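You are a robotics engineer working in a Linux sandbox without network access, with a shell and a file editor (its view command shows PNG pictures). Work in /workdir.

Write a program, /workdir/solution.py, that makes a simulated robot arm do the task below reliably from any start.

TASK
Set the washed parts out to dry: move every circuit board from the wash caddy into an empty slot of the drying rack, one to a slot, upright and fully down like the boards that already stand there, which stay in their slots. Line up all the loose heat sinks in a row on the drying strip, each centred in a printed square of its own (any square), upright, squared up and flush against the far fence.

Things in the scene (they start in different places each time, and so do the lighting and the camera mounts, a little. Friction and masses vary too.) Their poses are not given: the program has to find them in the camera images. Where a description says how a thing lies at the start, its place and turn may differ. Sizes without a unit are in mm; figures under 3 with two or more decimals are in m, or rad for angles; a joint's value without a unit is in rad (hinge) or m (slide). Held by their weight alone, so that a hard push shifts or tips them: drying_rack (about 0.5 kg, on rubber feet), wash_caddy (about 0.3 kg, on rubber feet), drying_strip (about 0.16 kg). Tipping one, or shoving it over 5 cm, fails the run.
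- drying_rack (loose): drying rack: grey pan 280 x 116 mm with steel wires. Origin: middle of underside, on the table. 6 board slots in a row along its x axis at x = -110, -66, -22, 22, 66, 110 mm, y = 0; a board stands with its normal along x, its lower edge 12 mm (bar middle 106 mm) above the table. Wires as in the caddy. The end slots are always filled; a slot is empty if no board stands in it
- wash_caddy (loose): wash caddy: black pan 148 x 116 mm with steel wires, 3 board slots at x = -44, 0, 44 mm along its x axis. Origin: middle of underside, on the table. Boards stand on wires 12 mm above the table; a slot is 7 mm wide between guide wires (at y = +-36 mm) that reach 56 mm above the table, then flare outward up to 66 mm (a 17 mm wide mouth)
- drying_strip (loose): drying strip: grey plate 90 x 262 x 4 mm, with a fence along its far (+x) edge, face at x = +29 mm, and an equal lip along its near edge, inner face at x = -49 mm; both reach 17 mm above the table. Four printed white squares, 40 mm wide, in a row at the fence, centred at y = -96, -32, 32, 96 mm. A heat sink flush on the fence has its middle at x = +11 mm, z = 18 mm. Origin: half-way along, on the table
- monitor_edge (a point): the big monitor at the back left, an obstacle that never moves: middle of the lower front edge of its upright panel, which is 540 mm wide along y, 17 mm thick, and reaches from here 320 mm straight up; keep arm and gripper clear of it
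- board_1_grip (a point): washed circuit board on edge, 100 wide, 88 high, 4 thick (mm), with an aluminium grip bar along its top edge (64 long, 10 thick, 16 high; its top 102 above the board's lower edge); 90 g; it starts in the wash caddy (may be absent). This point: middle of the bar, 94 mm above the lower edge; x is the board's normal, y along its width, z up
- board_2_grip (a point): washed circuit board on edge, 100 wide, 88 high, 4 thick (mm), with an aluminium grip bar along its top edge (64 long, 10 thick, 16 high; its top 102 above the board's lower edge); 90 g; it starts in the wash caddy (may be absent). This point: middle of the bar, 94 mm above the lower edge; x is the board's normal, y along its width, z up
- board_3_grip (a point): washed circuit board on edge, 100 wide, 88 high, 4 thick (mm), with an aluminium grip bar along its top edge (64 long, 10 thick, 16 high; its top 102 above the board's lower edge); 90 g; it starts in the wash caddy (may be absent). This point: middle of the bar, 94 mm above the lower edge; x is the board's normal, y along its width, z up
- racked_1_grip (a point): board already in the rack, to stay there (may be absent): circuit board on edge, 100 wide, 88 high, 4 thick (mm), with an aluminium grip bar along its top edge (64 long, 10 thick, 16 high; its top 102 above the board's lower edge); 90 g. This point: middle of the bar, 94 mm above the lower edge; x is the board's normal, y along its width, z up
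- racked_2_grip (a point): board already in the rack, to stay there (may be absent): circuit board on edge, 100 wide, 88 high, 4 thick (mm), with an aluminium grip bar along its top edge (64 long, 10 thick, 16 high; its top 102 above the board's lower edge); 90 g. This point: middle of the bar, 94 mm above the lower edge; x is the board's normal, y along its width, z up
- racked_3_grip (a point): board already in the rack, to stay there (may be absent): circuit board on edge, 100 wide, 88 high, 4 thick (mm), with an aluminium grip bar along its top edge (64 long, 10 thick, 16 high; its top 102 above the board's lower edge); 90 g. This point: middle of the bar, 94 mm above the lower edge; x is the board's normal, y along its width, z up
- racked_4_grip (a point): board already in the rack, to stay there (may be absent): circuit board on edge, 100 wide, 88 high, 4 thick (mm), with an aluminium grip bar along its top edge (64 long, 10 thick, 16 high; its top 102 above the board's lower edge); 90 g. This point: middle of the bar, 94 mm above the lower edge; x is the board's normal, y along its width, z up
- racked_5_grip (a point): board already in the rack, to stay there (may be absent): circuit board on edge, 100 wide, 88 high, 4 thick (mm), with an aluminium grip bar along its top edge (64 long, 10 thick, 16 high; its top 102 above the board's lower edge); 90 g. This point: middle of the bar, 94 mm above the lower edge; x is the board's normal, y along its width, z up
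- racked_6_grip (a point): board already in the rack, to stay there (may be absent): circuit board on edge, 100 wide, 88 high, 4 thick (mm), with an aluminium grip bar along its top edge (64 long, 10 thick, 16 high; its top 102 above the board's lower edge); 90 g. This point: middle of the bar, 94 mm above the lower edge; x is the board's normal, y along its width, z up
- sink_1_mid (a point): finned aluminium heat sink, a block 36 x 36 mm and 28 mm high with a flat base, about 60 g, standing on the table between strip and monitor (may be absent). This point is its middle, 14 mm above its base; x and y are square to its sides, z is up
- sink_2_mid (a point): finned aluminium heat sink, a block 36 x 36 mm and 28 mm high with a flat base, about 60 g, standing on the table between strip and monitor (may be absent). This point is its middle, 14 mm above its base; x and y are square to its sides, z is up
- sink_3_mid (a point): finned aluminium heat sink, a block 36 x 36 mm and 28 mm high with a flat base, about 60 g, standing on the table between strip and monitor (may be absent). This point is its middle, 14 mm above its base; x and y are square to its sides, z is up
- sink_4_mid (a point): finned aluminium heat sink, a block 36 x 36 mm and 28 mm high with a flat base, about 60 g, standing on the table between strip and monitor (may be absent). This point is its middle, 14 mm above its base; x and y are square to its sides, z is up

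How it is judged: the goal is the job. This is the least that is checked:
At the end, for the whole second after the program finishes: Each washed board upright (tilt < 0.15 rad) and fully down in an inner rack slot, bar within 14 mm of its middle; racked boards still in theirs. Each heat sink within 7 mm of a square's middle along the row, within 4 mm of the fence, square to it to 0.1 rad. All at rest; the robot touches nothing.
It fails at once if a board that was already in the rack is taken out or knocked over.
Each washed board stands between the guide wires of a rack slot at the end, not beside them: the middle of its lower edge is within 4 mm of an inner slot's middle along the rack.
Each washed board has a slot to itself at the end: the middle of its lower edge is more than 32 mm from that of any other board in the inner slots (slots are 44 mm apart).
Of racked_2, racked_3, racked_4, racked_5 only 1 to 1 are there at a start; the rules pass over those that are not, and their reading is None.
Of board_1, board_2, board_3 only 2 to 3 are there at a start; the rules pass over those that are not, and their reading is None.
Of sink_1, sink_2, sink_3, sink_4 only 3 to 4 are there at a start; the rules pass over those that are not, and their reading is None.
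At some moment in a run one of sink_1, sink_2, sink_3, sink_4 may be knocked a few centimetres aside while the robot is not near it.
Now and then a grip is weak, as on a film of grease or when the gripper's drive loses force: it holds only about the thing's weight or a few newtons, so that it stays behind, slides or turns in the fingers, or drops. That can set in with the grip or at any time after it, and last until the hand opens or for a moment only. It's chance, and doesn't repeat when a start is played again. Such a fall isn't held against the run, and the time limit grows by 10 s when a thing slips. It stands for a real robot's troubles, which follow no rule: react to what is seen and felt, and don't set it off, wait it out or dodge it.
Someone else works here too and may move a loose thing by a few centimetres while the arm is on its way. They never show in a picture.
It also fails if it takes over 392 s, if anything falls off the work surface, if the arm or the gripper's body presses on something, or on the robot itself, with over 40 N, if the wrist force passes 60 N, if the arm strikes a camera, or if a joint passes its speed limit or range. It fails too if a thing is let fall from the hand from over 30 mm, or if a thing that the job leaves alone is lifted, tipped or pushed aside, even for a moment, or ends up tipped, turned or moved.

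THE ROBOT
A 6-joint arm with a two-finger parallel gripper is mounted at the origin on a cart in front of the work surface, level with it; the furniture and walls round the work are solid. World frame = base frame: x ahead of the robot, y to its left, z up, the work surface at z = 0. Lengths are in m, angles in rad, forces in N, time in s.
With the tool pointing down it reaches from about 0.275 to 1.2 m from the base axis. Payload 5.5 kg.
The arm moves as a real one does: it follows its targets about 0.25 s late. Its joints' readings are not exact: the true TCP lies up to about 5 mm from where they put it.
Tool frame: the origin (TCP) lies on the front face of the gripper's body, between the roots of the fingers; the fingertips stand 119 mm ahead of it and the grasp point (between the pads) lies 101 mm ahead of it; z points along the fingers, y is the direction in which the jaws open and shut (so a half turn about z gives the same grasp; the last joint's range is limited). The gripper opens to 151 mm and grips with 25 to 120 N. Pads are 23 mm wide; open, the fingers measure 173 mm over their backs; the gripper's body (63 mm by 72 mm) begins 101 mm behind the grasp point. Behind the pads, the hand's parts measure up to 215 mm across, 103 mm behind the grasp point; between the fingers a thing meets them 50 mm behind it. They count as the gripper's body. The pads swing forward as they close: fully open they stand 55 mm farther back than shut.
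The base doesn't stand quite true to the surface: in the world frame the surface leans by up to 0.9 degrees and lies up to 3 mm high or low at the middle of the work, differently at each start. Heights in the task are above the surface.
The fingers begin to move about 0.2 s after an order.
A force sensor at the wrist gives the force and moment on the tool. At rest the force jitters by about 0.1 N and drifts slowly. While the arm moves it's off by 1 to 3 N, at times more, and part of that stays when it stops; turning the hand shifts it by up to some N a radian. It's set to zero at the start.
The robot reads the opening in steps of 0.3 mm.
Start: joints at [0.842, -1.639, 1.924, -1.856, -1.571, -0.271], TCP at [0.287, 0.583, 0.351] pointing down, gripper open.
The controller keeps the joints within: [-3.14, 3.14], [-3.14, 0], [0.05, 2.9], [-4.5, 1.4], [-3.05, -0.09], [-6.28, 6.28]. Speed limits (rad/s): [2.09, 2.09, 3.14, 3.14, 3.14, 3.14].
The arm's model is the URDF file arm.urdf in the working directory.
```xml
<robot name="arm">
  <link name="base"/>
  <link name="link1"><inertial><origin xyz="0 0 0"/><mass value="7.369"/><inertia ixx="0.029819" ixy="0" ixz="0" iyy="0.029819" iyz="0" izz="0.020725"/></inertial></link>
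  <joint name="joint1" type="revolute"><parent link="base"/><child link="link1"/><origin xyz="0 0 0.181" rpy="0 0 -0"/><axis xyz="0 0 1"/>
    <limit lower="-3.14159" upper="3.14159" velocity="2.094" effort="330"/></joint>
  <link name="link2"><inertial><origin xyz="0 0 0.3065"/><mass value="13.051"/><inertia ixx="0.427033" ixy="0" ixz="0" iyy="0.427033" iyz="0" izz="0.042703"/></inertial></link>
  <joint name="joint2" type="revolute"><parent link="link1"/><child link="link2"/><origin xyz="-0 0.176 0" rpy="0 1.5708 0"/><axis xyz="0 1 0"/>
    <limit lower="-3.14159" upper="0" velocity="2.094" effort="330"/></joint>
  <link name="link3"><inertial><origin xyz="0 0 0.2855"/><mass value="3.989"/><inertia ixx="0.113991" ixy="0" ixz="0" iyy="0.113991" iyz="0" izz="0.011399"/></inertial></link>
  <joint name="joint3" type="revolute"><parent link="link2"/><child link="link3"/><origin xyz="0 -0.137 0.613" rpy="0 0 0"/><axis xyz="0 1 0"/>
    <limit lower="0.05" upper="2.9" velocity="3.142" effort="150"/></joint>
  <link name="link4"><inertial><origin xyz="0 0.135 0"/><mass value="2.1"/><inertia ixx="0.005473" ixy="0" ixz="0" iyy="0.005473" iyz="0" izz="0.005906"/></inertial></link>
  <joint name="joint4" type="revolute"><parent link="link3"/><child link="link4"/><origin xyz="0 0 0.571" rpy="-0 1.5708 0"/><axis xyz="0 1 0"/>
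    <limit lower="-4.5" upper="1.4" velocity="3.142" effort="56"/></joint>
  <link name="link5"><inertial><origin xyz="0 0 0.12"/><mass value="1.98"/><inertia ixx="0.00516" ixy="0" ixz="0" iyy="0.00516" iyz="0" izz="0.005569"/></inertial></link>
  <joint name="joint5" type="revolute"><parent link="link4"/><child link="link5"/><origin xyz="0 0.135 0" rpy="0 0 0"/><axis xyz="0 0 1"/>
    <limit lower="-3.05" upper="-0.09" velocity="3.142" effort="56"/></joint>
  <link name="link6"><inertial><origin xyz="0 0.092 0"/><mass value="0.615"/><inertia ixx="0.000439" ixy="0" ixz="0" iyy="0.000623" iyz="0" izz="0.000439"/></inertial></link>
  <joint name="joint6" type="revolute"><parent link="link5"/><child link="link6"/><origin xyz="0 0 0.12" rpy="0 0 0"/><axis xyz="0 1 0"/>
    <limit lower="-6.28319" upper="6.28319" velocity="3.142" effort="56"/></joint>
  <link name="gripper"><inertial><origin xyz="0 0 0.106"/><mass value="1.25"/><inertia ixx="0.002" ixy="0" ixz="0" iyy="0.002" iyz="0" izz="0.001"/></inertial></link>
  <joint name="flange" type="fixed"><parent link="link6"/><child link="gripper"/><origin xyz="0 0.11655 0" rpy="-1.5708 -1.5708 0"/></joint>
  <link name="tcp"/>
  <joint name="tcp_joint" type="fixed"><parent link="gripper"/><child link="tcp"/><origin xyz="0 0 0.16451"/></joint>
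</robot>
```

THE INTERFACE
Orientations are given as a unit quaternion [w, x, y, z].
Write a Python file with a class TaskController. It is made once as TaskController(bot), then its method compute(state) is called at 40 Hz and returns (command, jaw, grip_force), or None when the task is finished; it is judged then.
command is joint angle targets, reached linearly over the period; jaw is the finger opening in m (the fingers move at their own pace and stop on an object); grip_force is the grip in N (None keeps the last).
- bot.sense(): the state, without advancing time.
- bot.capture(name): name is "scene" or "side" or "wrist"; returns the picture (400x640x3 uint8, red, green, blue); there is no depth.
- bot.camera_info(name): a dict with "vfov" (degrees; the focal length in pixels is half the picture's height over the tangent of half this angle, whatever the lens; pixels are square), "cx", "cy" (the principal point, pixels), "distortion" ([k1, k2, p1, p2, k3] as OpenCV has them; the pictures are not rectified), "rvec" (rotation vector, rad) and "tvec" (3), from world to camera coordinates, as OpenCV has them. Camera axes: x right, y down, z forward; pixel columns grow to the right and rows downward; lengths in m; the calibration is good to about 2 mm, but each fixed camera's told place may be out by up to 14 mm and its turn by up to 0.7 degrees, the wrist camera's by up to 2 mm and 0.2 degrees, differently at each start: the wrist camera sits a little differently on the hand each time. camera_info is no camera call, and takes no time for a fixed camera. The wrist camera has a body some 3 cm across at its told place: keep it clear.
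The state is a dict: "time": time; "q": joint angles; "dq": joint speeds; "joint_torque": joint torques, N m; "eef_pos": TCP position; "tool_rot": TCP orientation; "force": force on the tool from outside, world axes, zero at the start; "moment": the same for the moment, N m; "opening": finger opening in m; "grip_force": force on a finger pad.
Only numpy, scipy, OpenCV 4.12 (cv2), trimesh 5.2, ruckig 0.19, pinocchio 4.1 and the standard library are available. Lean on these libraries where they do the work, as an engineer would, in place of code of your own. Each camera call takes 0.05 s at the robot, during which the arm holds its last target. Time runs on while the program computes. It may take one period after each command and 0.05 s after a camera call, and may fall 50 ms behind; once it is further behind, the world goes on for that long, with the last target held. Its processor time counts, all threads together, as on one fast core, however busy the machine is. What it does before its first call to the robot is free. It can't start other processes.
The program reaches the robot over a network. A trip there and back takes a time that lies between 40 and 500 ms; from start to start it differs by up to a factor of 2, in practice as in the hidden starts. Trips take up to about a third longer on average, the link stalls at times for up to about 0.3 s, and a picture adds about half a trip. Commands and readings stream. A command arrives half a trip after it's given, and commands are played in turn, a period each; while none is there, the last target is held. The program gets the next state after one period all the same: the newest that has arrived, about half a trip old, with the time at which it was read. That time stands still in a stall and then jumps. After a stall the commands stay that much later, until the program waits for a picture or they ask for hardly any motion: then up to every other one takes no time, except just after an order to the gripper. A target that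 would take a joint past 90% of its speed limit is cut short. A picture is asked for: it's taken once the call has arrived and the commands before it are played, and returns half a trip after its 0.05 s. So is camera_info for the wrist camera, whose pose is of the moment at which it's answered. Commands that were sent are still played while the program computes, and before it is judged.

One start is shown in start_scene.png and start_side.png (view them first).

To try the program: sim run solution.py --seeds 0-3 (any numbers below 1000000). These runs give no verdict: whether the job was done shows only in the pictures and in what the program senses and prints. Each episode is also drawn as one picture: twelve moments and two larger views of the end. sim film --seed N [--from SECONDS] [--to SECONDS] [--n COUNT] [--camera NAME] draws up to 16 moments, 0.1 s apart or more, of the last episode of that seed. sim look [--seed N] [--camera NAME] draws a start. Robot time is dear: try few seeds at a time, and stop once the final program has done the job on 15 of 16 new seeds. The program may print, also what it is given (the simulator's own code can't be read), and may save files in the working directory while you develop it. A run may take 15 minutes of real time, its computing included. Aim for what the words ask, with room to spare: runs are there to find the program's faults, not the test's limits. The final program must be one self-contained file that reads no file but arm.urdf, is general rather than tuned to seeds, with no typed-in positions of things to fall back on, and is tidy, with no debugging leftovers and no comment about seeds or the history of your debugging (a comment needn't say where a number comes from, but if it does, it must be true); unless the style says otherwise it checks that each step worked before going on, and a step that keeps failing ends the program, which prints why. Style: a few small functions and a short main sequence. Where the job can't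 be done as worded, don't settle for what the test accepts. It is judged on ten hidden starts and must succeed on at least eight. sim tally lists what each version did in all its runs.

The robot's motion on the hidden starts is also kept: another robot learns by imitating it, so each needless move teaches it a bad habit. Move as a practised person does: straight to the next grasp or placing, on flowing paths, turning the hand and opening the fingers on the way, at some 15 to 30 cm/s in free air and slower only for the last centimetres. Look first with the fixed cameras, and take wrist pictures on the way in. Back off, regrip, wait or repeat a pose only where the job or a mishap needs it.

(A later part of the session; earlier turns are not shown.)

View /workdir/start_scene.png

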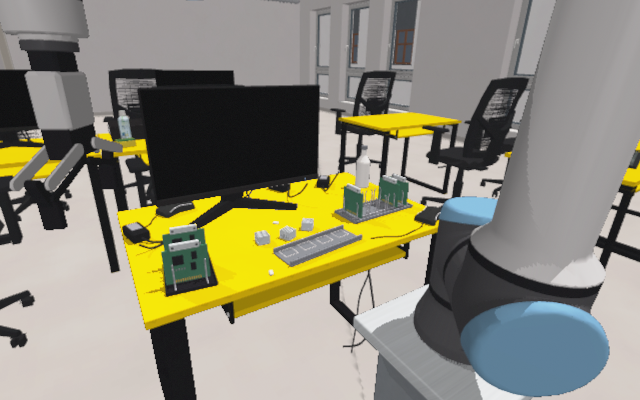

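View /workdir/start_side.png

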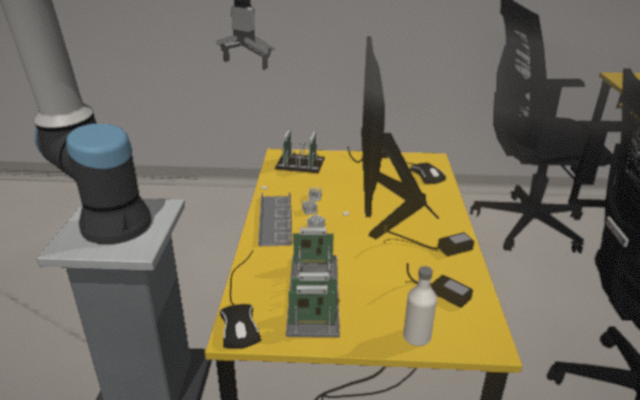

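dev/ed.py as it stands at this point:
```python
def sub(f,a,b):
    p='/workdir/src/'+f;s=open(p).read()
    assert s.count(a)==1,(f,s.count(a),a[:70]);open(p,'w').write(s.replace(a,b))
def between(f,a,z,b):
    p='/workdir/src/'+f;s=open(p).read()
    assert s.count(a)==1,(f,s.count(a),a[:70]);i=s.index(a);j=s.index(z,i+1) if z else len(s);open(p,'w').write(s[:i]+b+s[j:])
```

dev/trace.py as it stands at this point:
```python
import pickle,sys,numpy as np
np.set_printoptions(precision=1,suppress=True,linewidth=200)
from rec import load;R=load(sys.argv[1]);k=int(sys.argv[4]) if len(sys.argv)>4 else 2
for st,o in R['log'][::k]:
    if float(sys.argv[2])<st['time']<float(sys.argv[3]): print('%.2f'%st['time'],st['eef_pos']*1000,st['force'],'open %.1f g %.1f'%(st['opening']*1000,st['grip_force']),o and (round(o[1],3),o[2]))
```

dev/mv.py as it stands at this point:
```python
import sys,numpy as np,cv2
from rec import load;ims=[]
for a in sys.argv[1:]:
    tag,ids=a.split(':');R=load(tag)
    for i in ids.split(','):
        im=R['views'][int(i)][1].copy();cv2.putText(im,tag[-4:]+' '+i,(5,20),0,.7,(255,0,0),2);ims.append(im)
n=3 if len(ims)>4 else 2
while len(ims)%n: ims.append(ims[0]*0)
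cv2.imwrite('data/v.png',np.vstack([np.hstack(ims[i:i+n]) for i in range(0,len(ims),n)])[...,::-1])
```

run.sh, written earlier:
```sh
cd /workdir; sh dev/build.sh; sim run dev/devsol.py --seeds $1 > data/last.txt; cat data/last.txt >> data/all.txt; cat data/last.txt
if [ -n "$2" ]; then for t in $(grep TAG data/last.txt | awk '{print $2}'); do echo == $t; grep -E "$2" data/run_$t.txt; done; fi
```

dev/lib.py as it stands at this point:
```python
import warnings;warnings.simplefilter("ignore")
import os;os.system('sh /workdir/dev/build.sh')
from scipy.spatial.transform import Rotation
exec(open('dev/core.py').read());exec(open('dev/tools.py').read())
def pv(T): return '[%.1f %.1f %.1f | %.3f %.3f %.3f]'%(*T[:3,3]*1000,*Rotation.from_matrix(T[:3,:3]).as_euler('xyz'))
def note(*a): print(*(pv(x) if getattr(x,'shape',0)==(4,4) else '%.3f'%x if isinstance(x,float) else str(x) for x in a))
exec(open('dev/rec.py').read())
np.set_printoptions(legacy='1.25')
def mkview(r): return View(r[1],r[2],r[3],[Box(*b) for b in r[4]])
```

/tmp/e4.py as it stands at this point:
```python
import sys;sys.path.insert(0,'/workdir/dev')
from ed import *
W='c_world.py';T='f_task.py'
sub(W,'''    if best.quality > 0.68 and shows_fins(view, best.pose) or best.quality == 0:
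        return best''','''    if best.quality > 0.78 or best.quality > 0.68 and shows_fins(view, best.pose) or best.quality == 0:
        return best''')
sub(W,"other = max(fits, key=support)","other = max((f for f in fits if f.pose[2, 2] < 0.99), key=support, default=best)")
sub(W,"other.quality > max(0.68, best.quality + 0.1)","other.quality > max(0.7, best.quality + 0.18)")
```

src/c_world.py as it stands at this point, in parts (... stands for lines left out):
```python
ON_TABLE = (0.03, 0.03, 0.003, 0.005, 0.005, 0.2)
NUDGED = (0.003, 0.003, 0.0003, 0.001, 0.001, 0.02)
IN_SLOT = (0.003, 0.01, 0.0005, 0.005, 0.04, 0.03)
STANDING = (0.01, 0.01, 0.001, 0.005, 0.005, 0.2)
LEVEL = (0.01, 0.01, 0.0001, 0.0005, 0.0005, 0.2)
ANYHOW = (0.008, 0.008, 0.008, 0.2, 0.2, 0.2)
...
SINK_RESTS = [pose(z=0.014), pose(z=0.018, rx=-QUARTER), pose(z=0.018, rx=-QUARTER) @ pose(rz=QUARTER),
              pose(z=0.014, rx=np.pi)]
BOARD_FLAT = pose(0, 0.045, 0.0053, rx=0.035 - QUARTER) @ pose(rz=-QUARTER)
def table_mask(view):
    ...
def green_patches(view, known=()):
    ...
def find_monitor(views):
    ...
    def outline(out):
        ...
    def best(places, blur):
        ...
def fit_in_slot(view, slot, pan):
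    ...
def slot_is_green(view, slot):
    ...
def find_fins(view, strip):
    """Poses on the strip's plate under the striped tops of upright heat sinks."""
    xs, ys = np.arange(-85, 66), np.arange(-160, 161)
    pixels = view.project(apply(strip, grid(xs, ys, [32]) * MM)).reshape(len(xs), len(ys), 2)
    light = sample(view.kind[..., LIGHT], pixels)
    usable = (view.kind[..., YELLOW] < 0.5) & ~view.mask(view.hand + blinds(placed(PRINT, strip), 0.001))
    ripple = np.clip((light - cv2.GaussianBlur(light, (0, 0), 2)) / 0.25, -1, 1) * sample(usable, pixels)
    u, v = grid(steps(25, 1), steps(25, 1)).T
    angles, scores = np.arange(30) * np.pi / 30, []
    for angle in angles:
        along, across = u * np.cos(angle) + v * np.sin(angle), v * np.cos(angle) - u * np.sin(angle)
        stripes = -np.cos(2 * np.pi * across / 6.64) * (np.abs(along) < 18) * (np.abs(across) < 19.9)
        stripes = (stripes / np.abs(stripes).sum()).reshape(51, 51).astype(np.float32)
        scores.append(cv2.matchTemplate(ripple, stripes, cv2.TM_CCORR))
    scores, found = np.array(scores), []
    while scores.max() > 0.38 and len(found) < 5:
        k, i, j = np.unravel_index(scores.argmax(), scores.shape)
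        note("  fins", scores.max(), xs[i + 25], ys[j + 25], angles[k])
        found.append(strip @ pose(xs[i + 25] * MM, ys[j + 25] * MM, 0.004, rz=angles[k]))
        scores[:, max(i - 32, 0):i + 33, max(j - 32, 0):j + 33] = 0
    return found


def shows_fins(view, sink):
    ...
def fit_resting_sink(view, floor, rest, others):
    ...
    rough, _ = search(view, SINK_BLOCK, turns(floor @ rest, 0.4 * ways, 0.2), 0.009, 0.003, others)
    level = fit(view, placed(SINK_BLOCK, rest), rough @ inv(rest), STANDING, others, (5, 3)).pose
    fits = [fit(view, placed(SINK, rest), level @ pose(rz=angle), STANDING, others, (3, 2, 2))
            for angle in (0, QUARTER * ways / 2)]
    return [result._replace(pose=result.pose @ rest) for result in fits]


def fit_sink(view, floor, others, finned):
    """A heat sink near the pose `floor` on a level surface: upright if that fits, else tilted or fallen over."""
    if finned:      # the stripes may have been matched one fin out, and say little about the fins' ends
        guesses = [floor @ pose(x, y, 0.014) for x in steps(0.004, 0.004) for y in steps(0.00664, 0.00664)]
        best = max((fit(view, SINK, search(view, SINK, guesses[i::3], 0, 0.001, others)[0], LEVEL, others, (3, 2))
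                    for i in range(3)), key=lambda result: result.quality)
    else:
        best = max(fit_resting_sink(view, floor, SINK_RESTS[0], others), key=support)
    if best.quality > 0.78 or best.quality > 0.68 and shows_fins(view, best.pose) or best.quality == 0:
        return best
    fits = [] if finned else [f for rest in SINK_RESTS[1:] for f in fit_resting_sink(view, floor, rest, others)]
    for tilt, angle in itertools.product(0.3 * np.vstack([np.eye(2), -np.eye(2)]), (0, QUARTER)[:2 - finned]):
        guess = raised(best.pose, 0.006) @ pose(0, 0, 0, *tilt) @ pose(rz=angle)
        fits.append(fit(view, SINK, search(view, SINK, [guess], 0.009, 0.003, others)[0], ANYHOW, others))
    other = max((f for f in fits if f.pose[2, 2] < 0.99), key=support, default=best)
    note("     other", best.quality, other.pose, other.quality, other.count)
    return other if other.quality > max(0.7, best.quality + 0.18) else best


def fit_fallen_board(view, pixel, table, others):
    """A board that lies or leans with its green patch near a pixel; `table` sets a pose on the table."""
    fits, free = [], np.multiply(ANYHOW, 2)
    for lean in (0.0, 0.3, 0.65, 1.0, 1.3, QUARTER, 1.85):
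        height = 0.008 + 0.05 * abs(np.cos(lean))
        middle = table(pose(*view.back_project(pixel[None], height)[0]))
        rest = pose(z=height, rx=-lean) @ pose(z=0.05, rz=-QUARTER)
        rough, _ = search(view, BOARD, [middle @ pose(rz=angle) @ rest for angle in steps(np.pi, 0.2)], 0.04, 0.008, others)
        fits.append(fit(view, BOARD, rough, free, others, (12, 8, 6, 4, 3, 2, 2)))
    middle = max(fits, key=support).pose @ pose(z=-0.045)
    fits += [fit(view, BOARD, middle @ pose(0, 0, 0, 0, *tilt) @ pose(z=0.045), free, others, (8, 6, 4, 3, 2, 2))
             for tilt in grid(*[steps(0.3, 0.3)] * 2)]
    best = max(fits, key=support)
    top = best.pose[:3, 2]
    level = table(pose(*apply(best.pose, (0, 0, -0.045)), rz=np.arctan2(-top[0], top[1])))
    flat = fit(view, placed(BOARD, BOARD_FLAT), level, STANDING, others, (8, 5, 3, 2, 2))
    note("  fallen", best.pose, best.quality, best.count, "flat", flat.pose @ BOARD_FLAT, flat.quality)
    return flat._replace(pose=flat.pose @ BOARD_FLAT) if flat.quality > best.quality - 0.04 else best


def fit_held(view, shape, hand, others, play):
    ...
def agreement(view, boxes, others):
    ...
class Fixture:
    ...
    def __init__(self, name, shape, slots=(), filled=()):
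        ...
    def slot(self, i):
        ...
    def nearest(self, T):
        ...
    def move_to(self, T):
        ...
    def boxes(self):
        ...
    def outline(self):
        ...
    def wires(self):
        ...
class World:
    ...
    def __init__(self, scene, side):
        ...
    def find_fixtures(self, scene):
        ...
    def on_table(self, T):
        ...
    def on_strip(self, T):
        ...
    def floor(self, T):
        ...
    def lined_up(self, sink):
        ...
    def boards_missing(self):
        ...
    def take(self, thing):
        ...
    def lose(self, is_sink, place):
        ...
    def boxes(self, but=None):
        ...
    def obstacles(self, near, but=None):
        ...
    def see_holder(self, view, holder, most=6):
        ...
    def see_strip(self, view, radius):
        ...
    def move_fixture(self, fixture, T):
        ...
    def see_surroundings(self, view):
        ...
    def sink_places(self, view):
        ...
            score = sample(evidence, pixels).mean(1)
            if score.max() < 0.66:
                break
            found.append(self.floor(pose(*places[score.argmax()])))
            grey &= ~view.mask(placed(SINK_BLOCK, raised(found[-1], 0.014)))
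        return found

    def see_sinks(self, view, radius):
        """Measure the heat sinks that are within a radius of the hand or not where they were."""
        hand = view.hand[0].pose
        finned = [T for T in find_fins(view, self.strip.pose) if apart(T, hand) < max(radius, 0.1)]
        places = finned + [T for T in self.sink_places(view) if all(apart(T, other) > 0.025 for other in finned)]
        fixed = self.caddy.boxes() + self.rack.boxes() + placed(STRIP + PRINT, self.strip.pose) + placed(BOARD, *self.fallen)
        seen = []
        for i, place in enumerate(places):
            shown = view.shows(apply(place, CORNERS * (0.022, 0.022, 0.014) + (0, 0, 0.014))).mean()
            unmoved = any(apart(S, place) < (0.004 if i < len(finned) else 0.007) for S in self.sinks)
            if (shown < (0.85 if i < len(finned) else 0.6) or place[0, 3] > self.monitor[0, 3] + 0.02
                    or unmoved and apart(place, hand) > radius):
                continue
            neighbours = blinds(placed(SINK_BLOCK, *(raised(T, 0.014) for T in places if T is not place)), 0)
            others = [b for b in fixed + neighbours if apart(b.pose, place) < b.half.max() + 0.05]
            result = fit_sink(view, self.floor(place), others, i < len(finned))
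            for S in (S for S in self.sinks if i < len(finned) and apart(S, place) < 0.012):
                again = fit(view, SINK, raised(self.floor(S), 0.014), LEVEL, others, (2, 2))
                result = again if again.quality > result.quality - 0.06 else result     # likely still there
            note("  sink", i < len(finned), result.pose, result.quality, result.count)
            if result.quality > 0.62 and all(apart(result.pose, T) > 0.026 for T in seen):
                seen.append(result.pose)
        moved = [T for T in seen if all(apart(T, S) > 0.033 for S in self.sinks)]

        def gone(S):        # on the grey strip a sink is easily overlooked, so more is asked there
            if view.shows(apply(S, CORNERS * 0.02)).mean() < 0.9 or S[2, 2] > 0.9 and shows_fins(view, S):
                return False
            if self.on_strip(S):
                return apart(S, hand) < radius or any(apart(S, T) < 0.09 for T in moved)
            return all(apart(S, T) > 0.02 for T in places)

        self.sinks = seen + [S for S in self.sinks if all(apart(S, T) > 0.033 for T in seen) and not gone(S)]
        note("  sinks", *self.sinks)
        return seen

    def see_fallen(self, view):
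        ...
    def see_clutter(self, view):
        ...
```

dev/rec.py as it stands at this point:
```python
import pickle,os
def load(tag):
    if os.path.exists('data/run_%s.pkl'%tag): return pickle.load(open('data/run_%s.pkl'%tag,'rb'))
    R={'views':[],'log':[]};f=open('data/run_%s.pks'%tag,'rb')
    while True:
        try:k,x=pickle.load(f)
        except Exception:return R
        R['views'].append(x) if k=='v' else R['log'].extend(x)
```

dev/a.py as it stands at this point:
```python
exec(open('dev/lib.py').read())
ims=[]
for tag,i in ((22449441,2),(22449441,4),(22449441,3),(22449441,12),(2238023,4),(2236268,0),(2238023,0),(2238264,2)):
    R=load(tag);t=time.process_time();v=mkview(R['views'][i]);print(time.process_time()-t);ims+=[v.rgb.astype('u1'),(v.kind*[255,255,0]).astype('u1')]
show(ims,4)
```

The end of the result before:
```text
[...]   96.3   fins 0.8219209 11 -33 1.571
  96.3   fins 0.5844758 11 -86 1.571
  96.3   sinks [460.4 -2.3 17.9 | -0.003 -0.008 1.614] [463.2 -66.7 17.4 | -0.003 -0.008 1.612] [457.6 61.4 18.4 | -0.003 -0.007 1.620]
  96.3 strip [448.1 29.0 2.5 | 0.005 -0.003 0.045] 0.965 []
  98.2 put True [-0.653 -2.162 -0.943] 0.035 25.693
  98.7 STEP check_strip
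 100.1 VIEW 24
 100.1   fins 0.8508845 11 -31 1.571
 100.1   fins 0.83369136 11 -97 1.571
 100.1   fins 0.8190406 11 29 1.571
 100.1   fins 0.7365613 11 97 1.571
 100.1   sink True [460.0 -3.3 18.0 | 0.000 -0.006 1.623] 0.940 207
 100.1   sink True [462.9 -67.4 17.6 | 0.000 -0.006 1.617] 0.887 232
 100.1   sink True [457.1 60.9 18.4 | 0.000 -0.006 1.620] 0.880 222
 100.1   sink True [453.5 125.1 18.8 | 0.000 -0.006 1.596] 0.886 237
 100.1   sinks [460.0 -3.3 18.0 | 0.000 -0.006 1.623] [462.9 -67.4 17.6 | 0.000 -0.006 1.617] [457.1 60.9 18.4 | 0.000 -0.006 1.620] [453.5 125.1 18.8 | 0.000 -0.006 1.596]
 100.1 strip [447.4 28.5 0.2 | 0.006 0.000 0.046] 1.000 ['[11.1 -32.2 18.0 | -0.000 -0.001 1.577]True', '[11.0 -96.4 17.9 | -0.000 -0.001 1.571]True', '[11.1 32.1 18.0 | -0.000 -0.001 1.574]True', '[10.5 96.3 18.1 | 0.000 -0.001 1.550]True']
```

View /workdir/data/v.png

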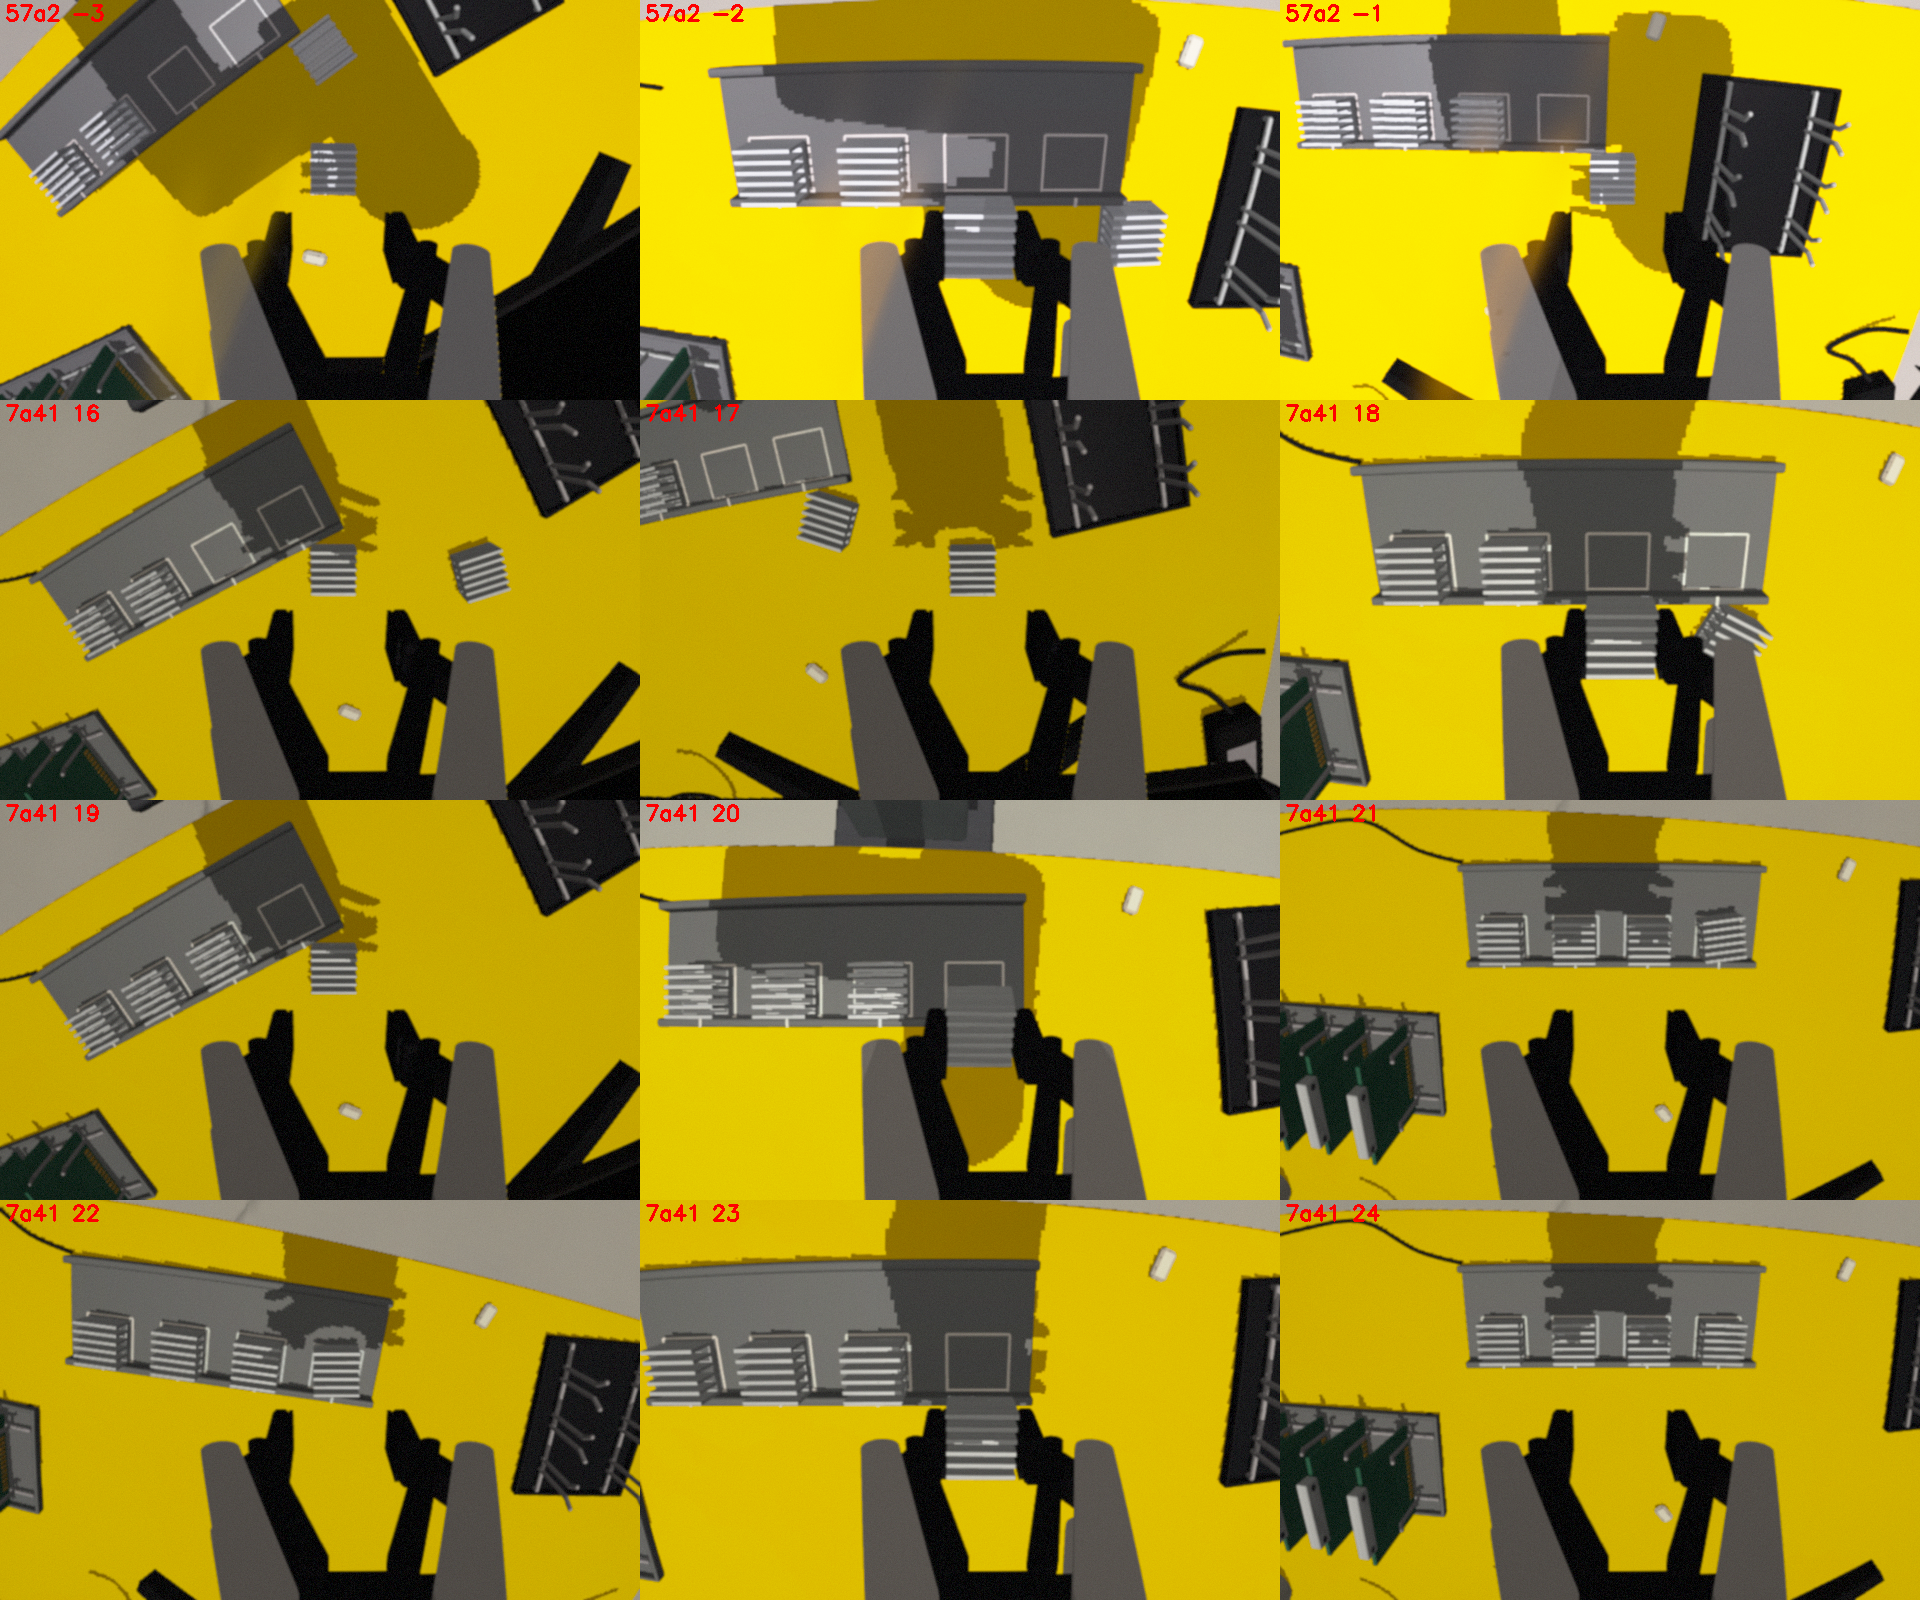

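```bash
cd /workdir; cat > /tmp/e10.py <<'E'
import sys;sys.path.insert(0,'/workdir/dev')
from ed import *
W='c_world.py'
between(W,'    def see_sinks(','        moved = [T for T in seen','''    def measure_sink(self, view, place, finned, neighbours):
        """The fit of a heat sink at a place; one that is remembered there most likely has not moved."""
        fixed = self.caddy.boxes() + self.rack.boxes() + placed(STRIP, self.strip.pose) + placed(BOARD, *self.fallen)
        others = fixed + placed(PRINT, self.strip.pose) + blinds(placed(SINK_BLOCK, *neighbours), 0)
        others = [b for b in others if apart(b.pose, place) < b.half.max() + 0.05]
        solid = fixed + placed(SURFACE, self.on_table(place))
        result = fit_sink(view, self.floor(place), others, finned, lambda T: gap(placed(SINK_BLOCK, T), solid) > -0.004)
        for S in (S for S in self.sinks if finned and apart(S, place) < 0.012):
            again = fit(view, SINK, raised(self.floor(S), 0.014), LEVEL, others, (2, 2))
            result = again if again.quality > result.quality - 0.06 else result
        note("  sink", finned, result.pose, result.quality, result.count)
        return result

    def see_sinks(self, view, radius):
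        """Measure the heat sinks that are within a radius of the hand or not where they were."""
        hand, fits, seen = view.hand[0].pose, [], []
        finned = [T for T in find_fins(view, self.strip.pose) if self.on_strip(T)]
        places = finned + [T for T in self.sink_places(view)
                           if not (self.on_strip(T) and any(apart(T, other) < 0.025 for other in finned))]
        for i, place in enumerate(places):
            striped, distance = i < len(finned), apart(place, hand)
            shown = view.shows(apply(place, CORNERS * (0.022, 0.022, 0.014) + (0, 0, 0.014))).mean()
            unmoved = any(apart(S, place) < (0.004 if striped else 0.007) for S in self.sinks)
            if (shown > (0.85 if striped else 0.6) and place[0, 3] < self.monitor[0, 3] + 0.02
                    and (distance < radius or not unmoved and (distance < 0.1 or not striped))):
                neighbours = [raised(T, 0.014) for T in places if apart(T, place) > 0.032]
                fits.append(self.measure_sink(view, place, striped, neighbours))
        for result in sorted(fits, key=lambda result: -result.quality):
            if result.quality > 0.62 and all(apart(result.pose, T) > 0.028 for T in seen):
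                seen.append(result.pose)
''')
between(W,'def fit_sink(','def fit_fallen_board','''def fit_sink(view, floor, others, finned, possible):
    """A heat sink near the pose `floor` on a level surface: upright if that fits, else tilted or fallen over."""
    if finned:      # the stripes may have been matched one fin out, and say little about the fins' ends
        guesses = [floor @ pose(x, y, 0.014) for x in steps(0.004, 0.004) for y in steps(0.00664, 0.00664)]
        best = max((fit(view, SINK, search(view, SINK, guesses[i::3], 0, 0.001, others)[0], LEVEL, others, (3, 2))
                    for i in range(3)), key=lambda result: result.quality * possible(result.pose))
    else:
        best = max(fit_resting_sink(view, floor, SINK_RESTS[0], others), key=support)
    if not possible(best.pose):
        best = best._replace(quality=0.0)
    if best.quality > 0.78 or best.quality > 0.68 and shows_fins(view, best.pose):
        return best
    fits = [] if finned else [f for rest in SINK_RESTS[1:] for f in fit_resting_sink(view, floor, rest, others)]
    for tilt, angle in itertools.product(0.3 * np.vstack([np.eye(2), -np.eye(2)]), (0, QUARTER)[:2 - finned]):
        guess = raised(best.pose, 0.006) @ pose(0, 0, 0, *tilt) @ pose(rz=angle)
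        fits.append(fit(view, SINK, search(view, SINK, [guess], 0.009, 0.003, others)[0], ANYHOW, others))
    other = max((f for f in fits if f.pose[2, 2] < 0.99 and possible(f.pose)), key=support, default=best)
    note("     other", best.quality, other.pose, other.quality, other.count)
    return other if other.quality > max(0.7, best.quality + 0.18) else best


''')
sub(W,"np.arange(-85, 66), np.arange(-160, 161)","np.arange(-75, 51), np.arange(-155, 156)")
E
python /tmp/e10.py
cat >> dev/hooks.py <<'E'
_ss=World.see_sinks
def _see(self,view,radius):
    d={k:v for k,v in self.__dict__.items() if k not in('caddy','rack','strip','fixtures','clutter')}
    d['fx']=[(f.pose,f.boards,f.sure) for f in self.fixtures]
    pickle.dump(('w',(NV[0]-1,radius,d,[tuple(b) for b in view.hand])),PK);return _ss(self,view,radius)
World.see_sinks=_see
E
cat > dev/rec.py <<'E'
import pickle,os
def load(tag):
    if os.path.exists('data/run_%s.pkl'%tag): return pickle.load(open('data/run_%s.pkl'%tag,'rb'))
    R={'views':[],'log':[],'worlds':{}};f=open('data/run_%s.pks'%tag,'rb')
    while True:
        try:k,x=pickle.load(f)
        except Exception:return R
        if k=='w':R['worlds'][x[0]]=x[1:]
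        else:R['views'].append(x) if k=='v' else R['log'].extend(x)
E
cat >> dev/lib.py <<'E'
def mkworld(R,i):
    radius,d,hand=pickle.loads(pickle.dumps(R['worlds'][i]));w=World.__new__(World);w.__dict__.update(d);w.clutter=[]
    w.fixtures=w.caddy,w.rack,w.strip=Fixture("caddy",CADDY,CADDY_SLOTS),Fixture("rack",RACK,RACK_SLOTS),Fixture("strip",STRIP)
    for f,x in zip(w.fixtures,d['fx']): f.pose,f.boards,f.sure=x
    v=mkview(R['views'][i]);v.hand=[Box(*b) for b in hand];return w,v,radius
E
cat > dev/t10.py <<'E'
exec(open('dev/lib.py').read());_n=note
for tag,S,ids in (('2692057a2',pose(.4456,.0682,-.0009,rz=-.014),(15,16)),('269207a41',pose(.448,.0291,.0016,rz=.046),(16,19))):
    R=load(tag);note=lambda *a:None;w=World(mkview(R['views'][0]),mkview(R['views'][1]));w.see_holder(mkview(R['views'][2]),w.caddy);w.caddy.boards={}
    w.strip.pose=S;w.heights['strip']=S[:3,3];w.sinks=[]
    for i in ids:
        v=mkview(R['views'][i]);w.see_surroundings(v);note=_n;print(tag,i);w.see_sinks(v,.08);note=lambda *a:None
E
python dev/t10.py | grep -v 'rises\|fins'
echo "('heat sink',0.8,3.0)" > dev/drop.txt; sh dev/run.sh 19-22 'MISH|Trace|Error|other|grip True .* [1-9]+[0-9]* 0\.|put False|grip .*False' | cut -c1-200
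```

```text
2692057a2 15
  sink True [455.5 35.3 16.4 | -0.000 -0.000 1.548] 0.892 323
  sink False [502.6 204.5 13.6 | -0.010 -0.005 1.578] 0.962 252
  sinks [502.6 204.5 13.6 | -0.010 -0.005 1.578] [455.5 35.3 16.4 | -0.000 -0.000 1.548]
2692057a2 16
  sink False [503.2 203.8 14.7 | -0.005 -0.004 1.580] 1.000 228
  sinks [503.2 203.8 14.7 | -0.005 -0.004 1.580] [455.4 35.2 16.4 | -0.000 -0.000 1.545]
269207a41 16
  sink False [503.8 139.9 17.5 | -0.003 -0.007 1.138] 0.996 231
  sink False [556.2 249.5 17.7 | -0.007 -0.007 1.478] 0.972 257
  sinks [503.8 139.9 17.5 | -0.003 -0.007 1.138] [556.2 249.5 17.7 | -0.007 -0.007 1.478]
269207a41 19
  sink False [503.7 140.0 17.4 | -0.004 -0.007 1.139] 0.996 232
  sinks [503.7 140.0 17.4 | -0.004 -0.007 1.139]
seed 19: stopped at 34.46 s: the force at the wrist passed 60 N (34.46 s, 2.02 s of it while the program computed)
  peaks (forces smoothed over 0.04 s; joint_speed as a share of its limit): {'wrist_N': 63.0, 'joint_speed': 0.4}; upsets: ['sink_4 knocked at 12.7 s']
  printed:
    TAG 27137c45c
    6.0 s: a board slipped out of the fingers
    drop at 33.70001765830908
    34.3 s: a heat sink slipped or met something on its way down
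seed 20: ran (57.83 s, 2.92 s of it while the program computed)
  peaks (forces smoothed over 0.04 s; joint_speed as a share of its limit): {'wrist_N': 5.64, 'joint_speed': 0.35}; upsets: ['drying_strip was moved 26 mm at 7.3 s']
  printed:
    TAG 271377d7c
    drop at 31.768215321747068
    30.7 s: a heat sink slipped out of the fingers
    Done: 5 boards in the rack, 3 heat sinks in line.
seed 21: ran (48.22 s, 4.29 s of it while the program computed)
  peaks (forces smoothed over 0.04 s; joint_speed as a share of its limit): {'wrist_N': 2.23, 'joint_speed': 0.4}; upsets: ['sink_1 knocked at 41.8 s']
  printed:
    TAG 271371d58
    31.8 s: the hand has no room to stand the board in the rack
    33.3 s: the hand has no room to stand the board in the rack
    34.7 s: the hand has no room to stand the board in the rack
    36.2 s: the hand has no room to stand the board in the rack
    37.7 s: the hand has no room to stand the board in the rack
    39.2 s: the hand has no room to stand the board in the rack
    40.6 s: the hand has no room to stand the board in the rack
    42.1 s: the hand has no room to stand the board in the rack
    43.6 s: the hand has no room to stand the board in the rack
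    45.1 s: the hand has no room to stand the board in the rack
    46.6 s: the hand has no room to stand the board in the rack
    Stopped: too many mishaps, the last being that the hand has no room to stand the board in the rack
seed 22: ran (16.51 s, 1.73 s of it while the program computed)
  peaks (forces smoothed over 0.04 s; joint_speed as a share of its limit): {'wrist_N': 1.56, 'joint_speed': 0.38}
  printed:
    TAG 271374e51
    3.3 s: the caddy was not recognised
    4.5 s: the caddy was not recognised
    5.6 s: the caddy was not recognised
    6.8 s: the caddy was not recognised
    8.0 s: the caddy was not recognised
    9.2 s: the caddy was not recognised
    10.3 s: the caddy was not recognised
    11.5 s: the caddy was not recognised
    12.6 s: the caddy was not recognised
    13.8 s: the caddy was not recognised
    15.0 s: the caddy was not recognised
    Stopped: too many mishaps, the last being that the caddy was not recognised
seed 19 drawn, picture: /workdir/pics/film_52_19.png
seed 20 drawn, picture: /workdir/pics/film_52_20.png
seed 21 drawn, picture: /workdir/pics/film_52_21.png
seed 22 drawn, picture: /workdir/pics/film_52_22.png
4 run
== 27137c45c
   6.0 MISHAP a board slipped out of the fingers
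  34.3 put False [ 1.764 -3.401 25.638] 0.040 13.682
  34.3 MISHAP a heat sink slipped or met something on its way down
== 271377d7c
  30.7 MISHAP a heat sink slipped out of the fingers
== 271371d58
  31.5 MISHAP the hand has no room to stand the board in the rack
  32.9 MISHAP the hand has no room to stand the board in the rack
  34.4 MISHAP the hand has no room to stand the board in the rack
  35.9 MISHAP the hand has no room to stand the board in the rack
  37.4 MISHAP the hand has no room to stand the board in the rack
  38.8 MISHAP the hand has no room to stand the board in the rack
  40.3 MISHAP the hand has no room to stand the board in the rack
  41.8 MISHAP the hand has no room to stand the board in the rack
  43.3 MISHAP the hand has no room to stand the board in the rack
  44.8 MISHAP the hand has no room to stand the board in the rack
  46.2 MISHAP the hand has no room to stand the board in the rack
== 271374e51
   2.9 MISHAP the caddy was not recognised
   4.1 MISHAP the caddy was not recognised
   5.3 MISHAP the caddy was not recognised
   6.4 MISHAP the caddy was not recognised
   7.6 MISHAP the caddy was not recognised
   8.8 MISHAP the caddy was not recognised
   9.9 MISHAP the caddy was not recognised
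  11.1 MISHAP the caddy was not recognised
  12.2 MISHAP the caddy was not recognised
  13.4 MISHAP the caddy was not recognised
  14.6 MISHAP the caddy was not recognised
```

```bash
cd /workdir; F='rises|CPU|look lag'; grep -vE "$F" data/run_271374e51.txt | head -12 | cut -c1-330;  grep -vE "$F" data/run_271371d58.txt | awk '$1>19 && $1<33' | cut -c1-330; python dev/trace.py 27137c45c 33 35 2;  grep -vE "$F" data/run_27137c45c.txt | tail -8 | cut -c1-250; python dev/mv.py 271374e51:0,1,2 271371d58:5,7,8
```

View /workdir/data/v.png

```text
   0.1 VIEW 0
   0.1 VIEW 1
   0.1 world [414.5 401.1 0.0 | 0.000 0.000 0.175] [539.9 -249.9 0.0 | 0.000 0.000 -1.500] [0, 5, 1] [405.2 75.6 0.0 | 0.000 0.000 -0.100] [695.0 175.0 100.0 | 0.000 0.000 0.000] [549.9 160.2 14.0 | 0.000 0.000 -0.300] [500.5 225.9 14.0 | 0.000 0.000 0.000] [521.7 12.3 14.0 | 0.000 0.000 0.600]
   0.1 STEP fetch_board
   0.1 route 0.000 0.030
   2.9 VIEW 2
   2.9 caddy [456.0 393.2 -0.0 | 0.000 -0.000 0.207] 0.281 was [414.5 401.1 0.0 | 0.000 0.000 0.175] [(0.04, 157, False), (0.77, 89, True), (0.6, 126, True)]
   2.9 MISHAP the caddy was not recognised
   2.9 STEP fetch_board
   2.9 route 0.000 0.030
   4.1 VIEW 3
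   4.1 caddy [455.9 393.2 -0.0 | 0.000 0.000 0.206] 0.270 was [414.5 401.1 0.0 | 0.000 0.000 0.175] [(0.04, 155, False), (0.75, 89, True), (0.63, 126, True)]
  20.0 VIEW 5
  20.0   held [0.0 -0.3 0.0 | -0.001 -0.000 -0.000]0.89 [-0.0 -0.3 0.4 | -0.001 -0.000 -0.000]0.86 [-1.6 -0.1 2.7 | -0.001 -0.044 -0.000]0.82
  20.0 rack [633.3 -217.5 4.1 | -0.000 0.006 1.444] 0.989 was [632.7 -218.2 3.3 | 0.000 0.002 1.445] [(0.88, 161, True), (0.88, 157, True), (0.84, 151, True), (0.43, 81, None), (0.08, 152, False), (0.8, 160, True)]
  20.0    boards {0: '[1.2 -4.0 -0.1 | -0.001 0.039 -0.004]', 5: '[0.4 -1.2 -0.1 | -0.001 -0.027 0.005]', 2: '[1.2 0.2 -0.1 | 0.000 0.013 -0.000]', 1: '[-1.4 -1.6 -0.1 | -0.001 0.012 -0.002]'}
  22.3 put True [-1.142 -0.124 -1.363] 0.009 26.383
  22.7 STEP fetch_board
  22.7 route 0.170 0.004
  26.0 VIEW 6
  26.0 caddy [463.5 388.5 -0.9 | -0.006 -0.001 -0.105] 0.927 was [462.7 388.4 -0.9 | -0.005 -0.001 -0.106] [(0.94, 155, True), (0.12, 116, False), (0.02, 158, False)]
  26.0    boards {0: '[0.5 -3.6 -0.0 | 0.000 0.001 0.000]'}
  26.0 route 0.000 0.020
  27.9 grip True True 0 0.009 [-1.366  0.023  4.091] [419.5 390.9 205.9 | 3.140 0.006 1.466]
  27.9 STEP rack_board
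  27.9 route 0.170 0.006
  31.5 VIEW 7
  31.5   held [0.2 -0.1 0.0 | -0.000 -0.000 -0.001]0.88 [-0.0 -0.1 0.7 | -0.000 -0.000 -0.000]0.89 [-0.7 0.0 0.4 | -0.001 -0.043 -0.000]0.80
  31.5 rack [633.6 -217.3 4.7 | -0.001 0.008 1.444] 1.000 was [633.3 -217.5 4.1 | -0.000 0.006 1.444] [(0.88, 168, True), (0.84, 164, True), (0.88, 156, True), (0.93, 150, True), (0.36, 27, None), (0.81, 154, True)]
  31.5    boards {0: '[1.2 -4.1 -0.1 | -0.004 0.062 -0.005]', 1: '[-1.4 -1.8 -0.1 | -0.002 0.022 -0.003]', 2: '[1.2 0.1 -0.1 | -0.000 0.031 -0.003]', 5: '[0.4 -1.0 -0.1 | 0.001 -0.013 0.006]', 3: '[5.9 -0.7 -0.0 | 0.000 0.071 0.001]'}
  31.5 MISHAP the hand has no room to stand the board in the rack
  31.5 STEP rack_board
  31.5 route 0.170 0.006
  32.9 VIEW 8
  32.9   held [0.1 0.0 0.0 | -0.001 -0.000 -0.000]0.92 [-0.0 0.0 0.6 | -0.001 -0.000 -0.000]0.92 [-1.0 0.2 1.6 | -0.001 -0.041 -0.000]0.83
  32.9 rack [633.6 -217.3 4.6 | -0.001 0.009 1.444] 1.000 was [633.6 -217.3 4.7 | -0.001 0.008 1.444] [(0.87, 168, True), (0.84, 164, True), (0.87, 156, True), (0.92, 149, True), (0.45, 40, None), (0.79, 155, True)]
  32.9    boards {0: '[1.2 -4.1 -0.1 | -0.004 0.063 -0.006]', 1: '[-1.4 -1.8 -0.1 | -0.001 0.021 -0.004]', 3: '[5.8 -0.7 -0.0 | 0.000 0.072 0.001]', 2: '[1.1 0.1 -0.1 | -0.000 0.031 -0.003]', 5: '[0.3 -1.0 -0.1 | 0.001 -0.013 0.005]'}
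  32.9 MISHAP the hand has no room to stand the board in the rack
  32.9 STEP rack_board
  32.9 route 0.170 0.006
33.59 [475.6 -27.2 176.7] [-0.6 -0.3 -0.8] open 35.1 g 25.8 (0.0, 25.0)
33.65 [475.6 -27.2 176.7] [-0.6 -0.5 -0.8] open 35.1 g 25.8 (0.0, 25.0)
33.70 [475.6 -27.2 176.7] [-0.6 -0.4 -0.7] open 35.1 g 25.8 (0.0, 25.0)
33.74 [475.6 -27.2 176.7] [-0.7 -0.4 -0.9] open 35.1 g 25.8 (0.0, 25.0)
33.80 [475.6 -27.3 176.7] [-0.5 -0.5 -0.7] open 35.1 g 25.8 (0.0, 25.0)
33.86 [475.6 -27.3 176.7] [-0.4 -0.3 -0.8] open 35.1 g 25.8 (0.0, 25.0)
33.91 [475.4 -27.3 176.6] [-0.3 -0.5 -0.7] open 35.1 g 25.8 (0.0, 25.0)
33.96 [474.9 -27.3 176.5] [-0.1 -0.6 -0.5] open 35.1 g 25.8 (0.0, 25.0)
33.99 [474.3 -27.3 176.2] [ 0.  -0.8 -0.6] open 35.1 g 25.8 (0.0, 25.0)
34.05 [472.2 -27.3 175.4] [ 0.3 -0.5 -0.5] open 35.1 g 25.8 (0.0, 25.0)
34.10 [469.3 -27.3 173.9] [-0.1 -0.4 -0.5] open 35.1 g 25.8 (0.0, 25.0)
34.16 [465.2 -27.3 171.4] [-1.  -0.5  1. ] open 39.2 g 0.0 (0.0, 25.0)
  32.9 VIEW 9
  32.9   held [0.5 -0.2 0.0 | -0.000 -0.001 0.001]0.98 [0.0 -0.1 1.1 | -0.000 -0.001 0.001]0.98 [-11.0 -0.6 19.3 | -0.000 -0.310 0.000]0.86
  32.9   sinks [582.5 158.2 15.3 | -0.001 -0.007 0.945] [580.3 77.3 14.6 | -0.007 -0.004 1.726] [520.1 238.0 14.0 | 0.000 0.000 0.000]
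  32.9 strip [445.0 69.2 -1.0 | 0.002 -0.001 -0.021] 0.960 []
  34.3 put False [ 1.764 -3.401 25.638] 0.040 13.682
  34.3 MISHAP a heat sink slipped or met something on its way down
  34.3 STEP line_up_sink
  34.3 route 0.000 0.030
```

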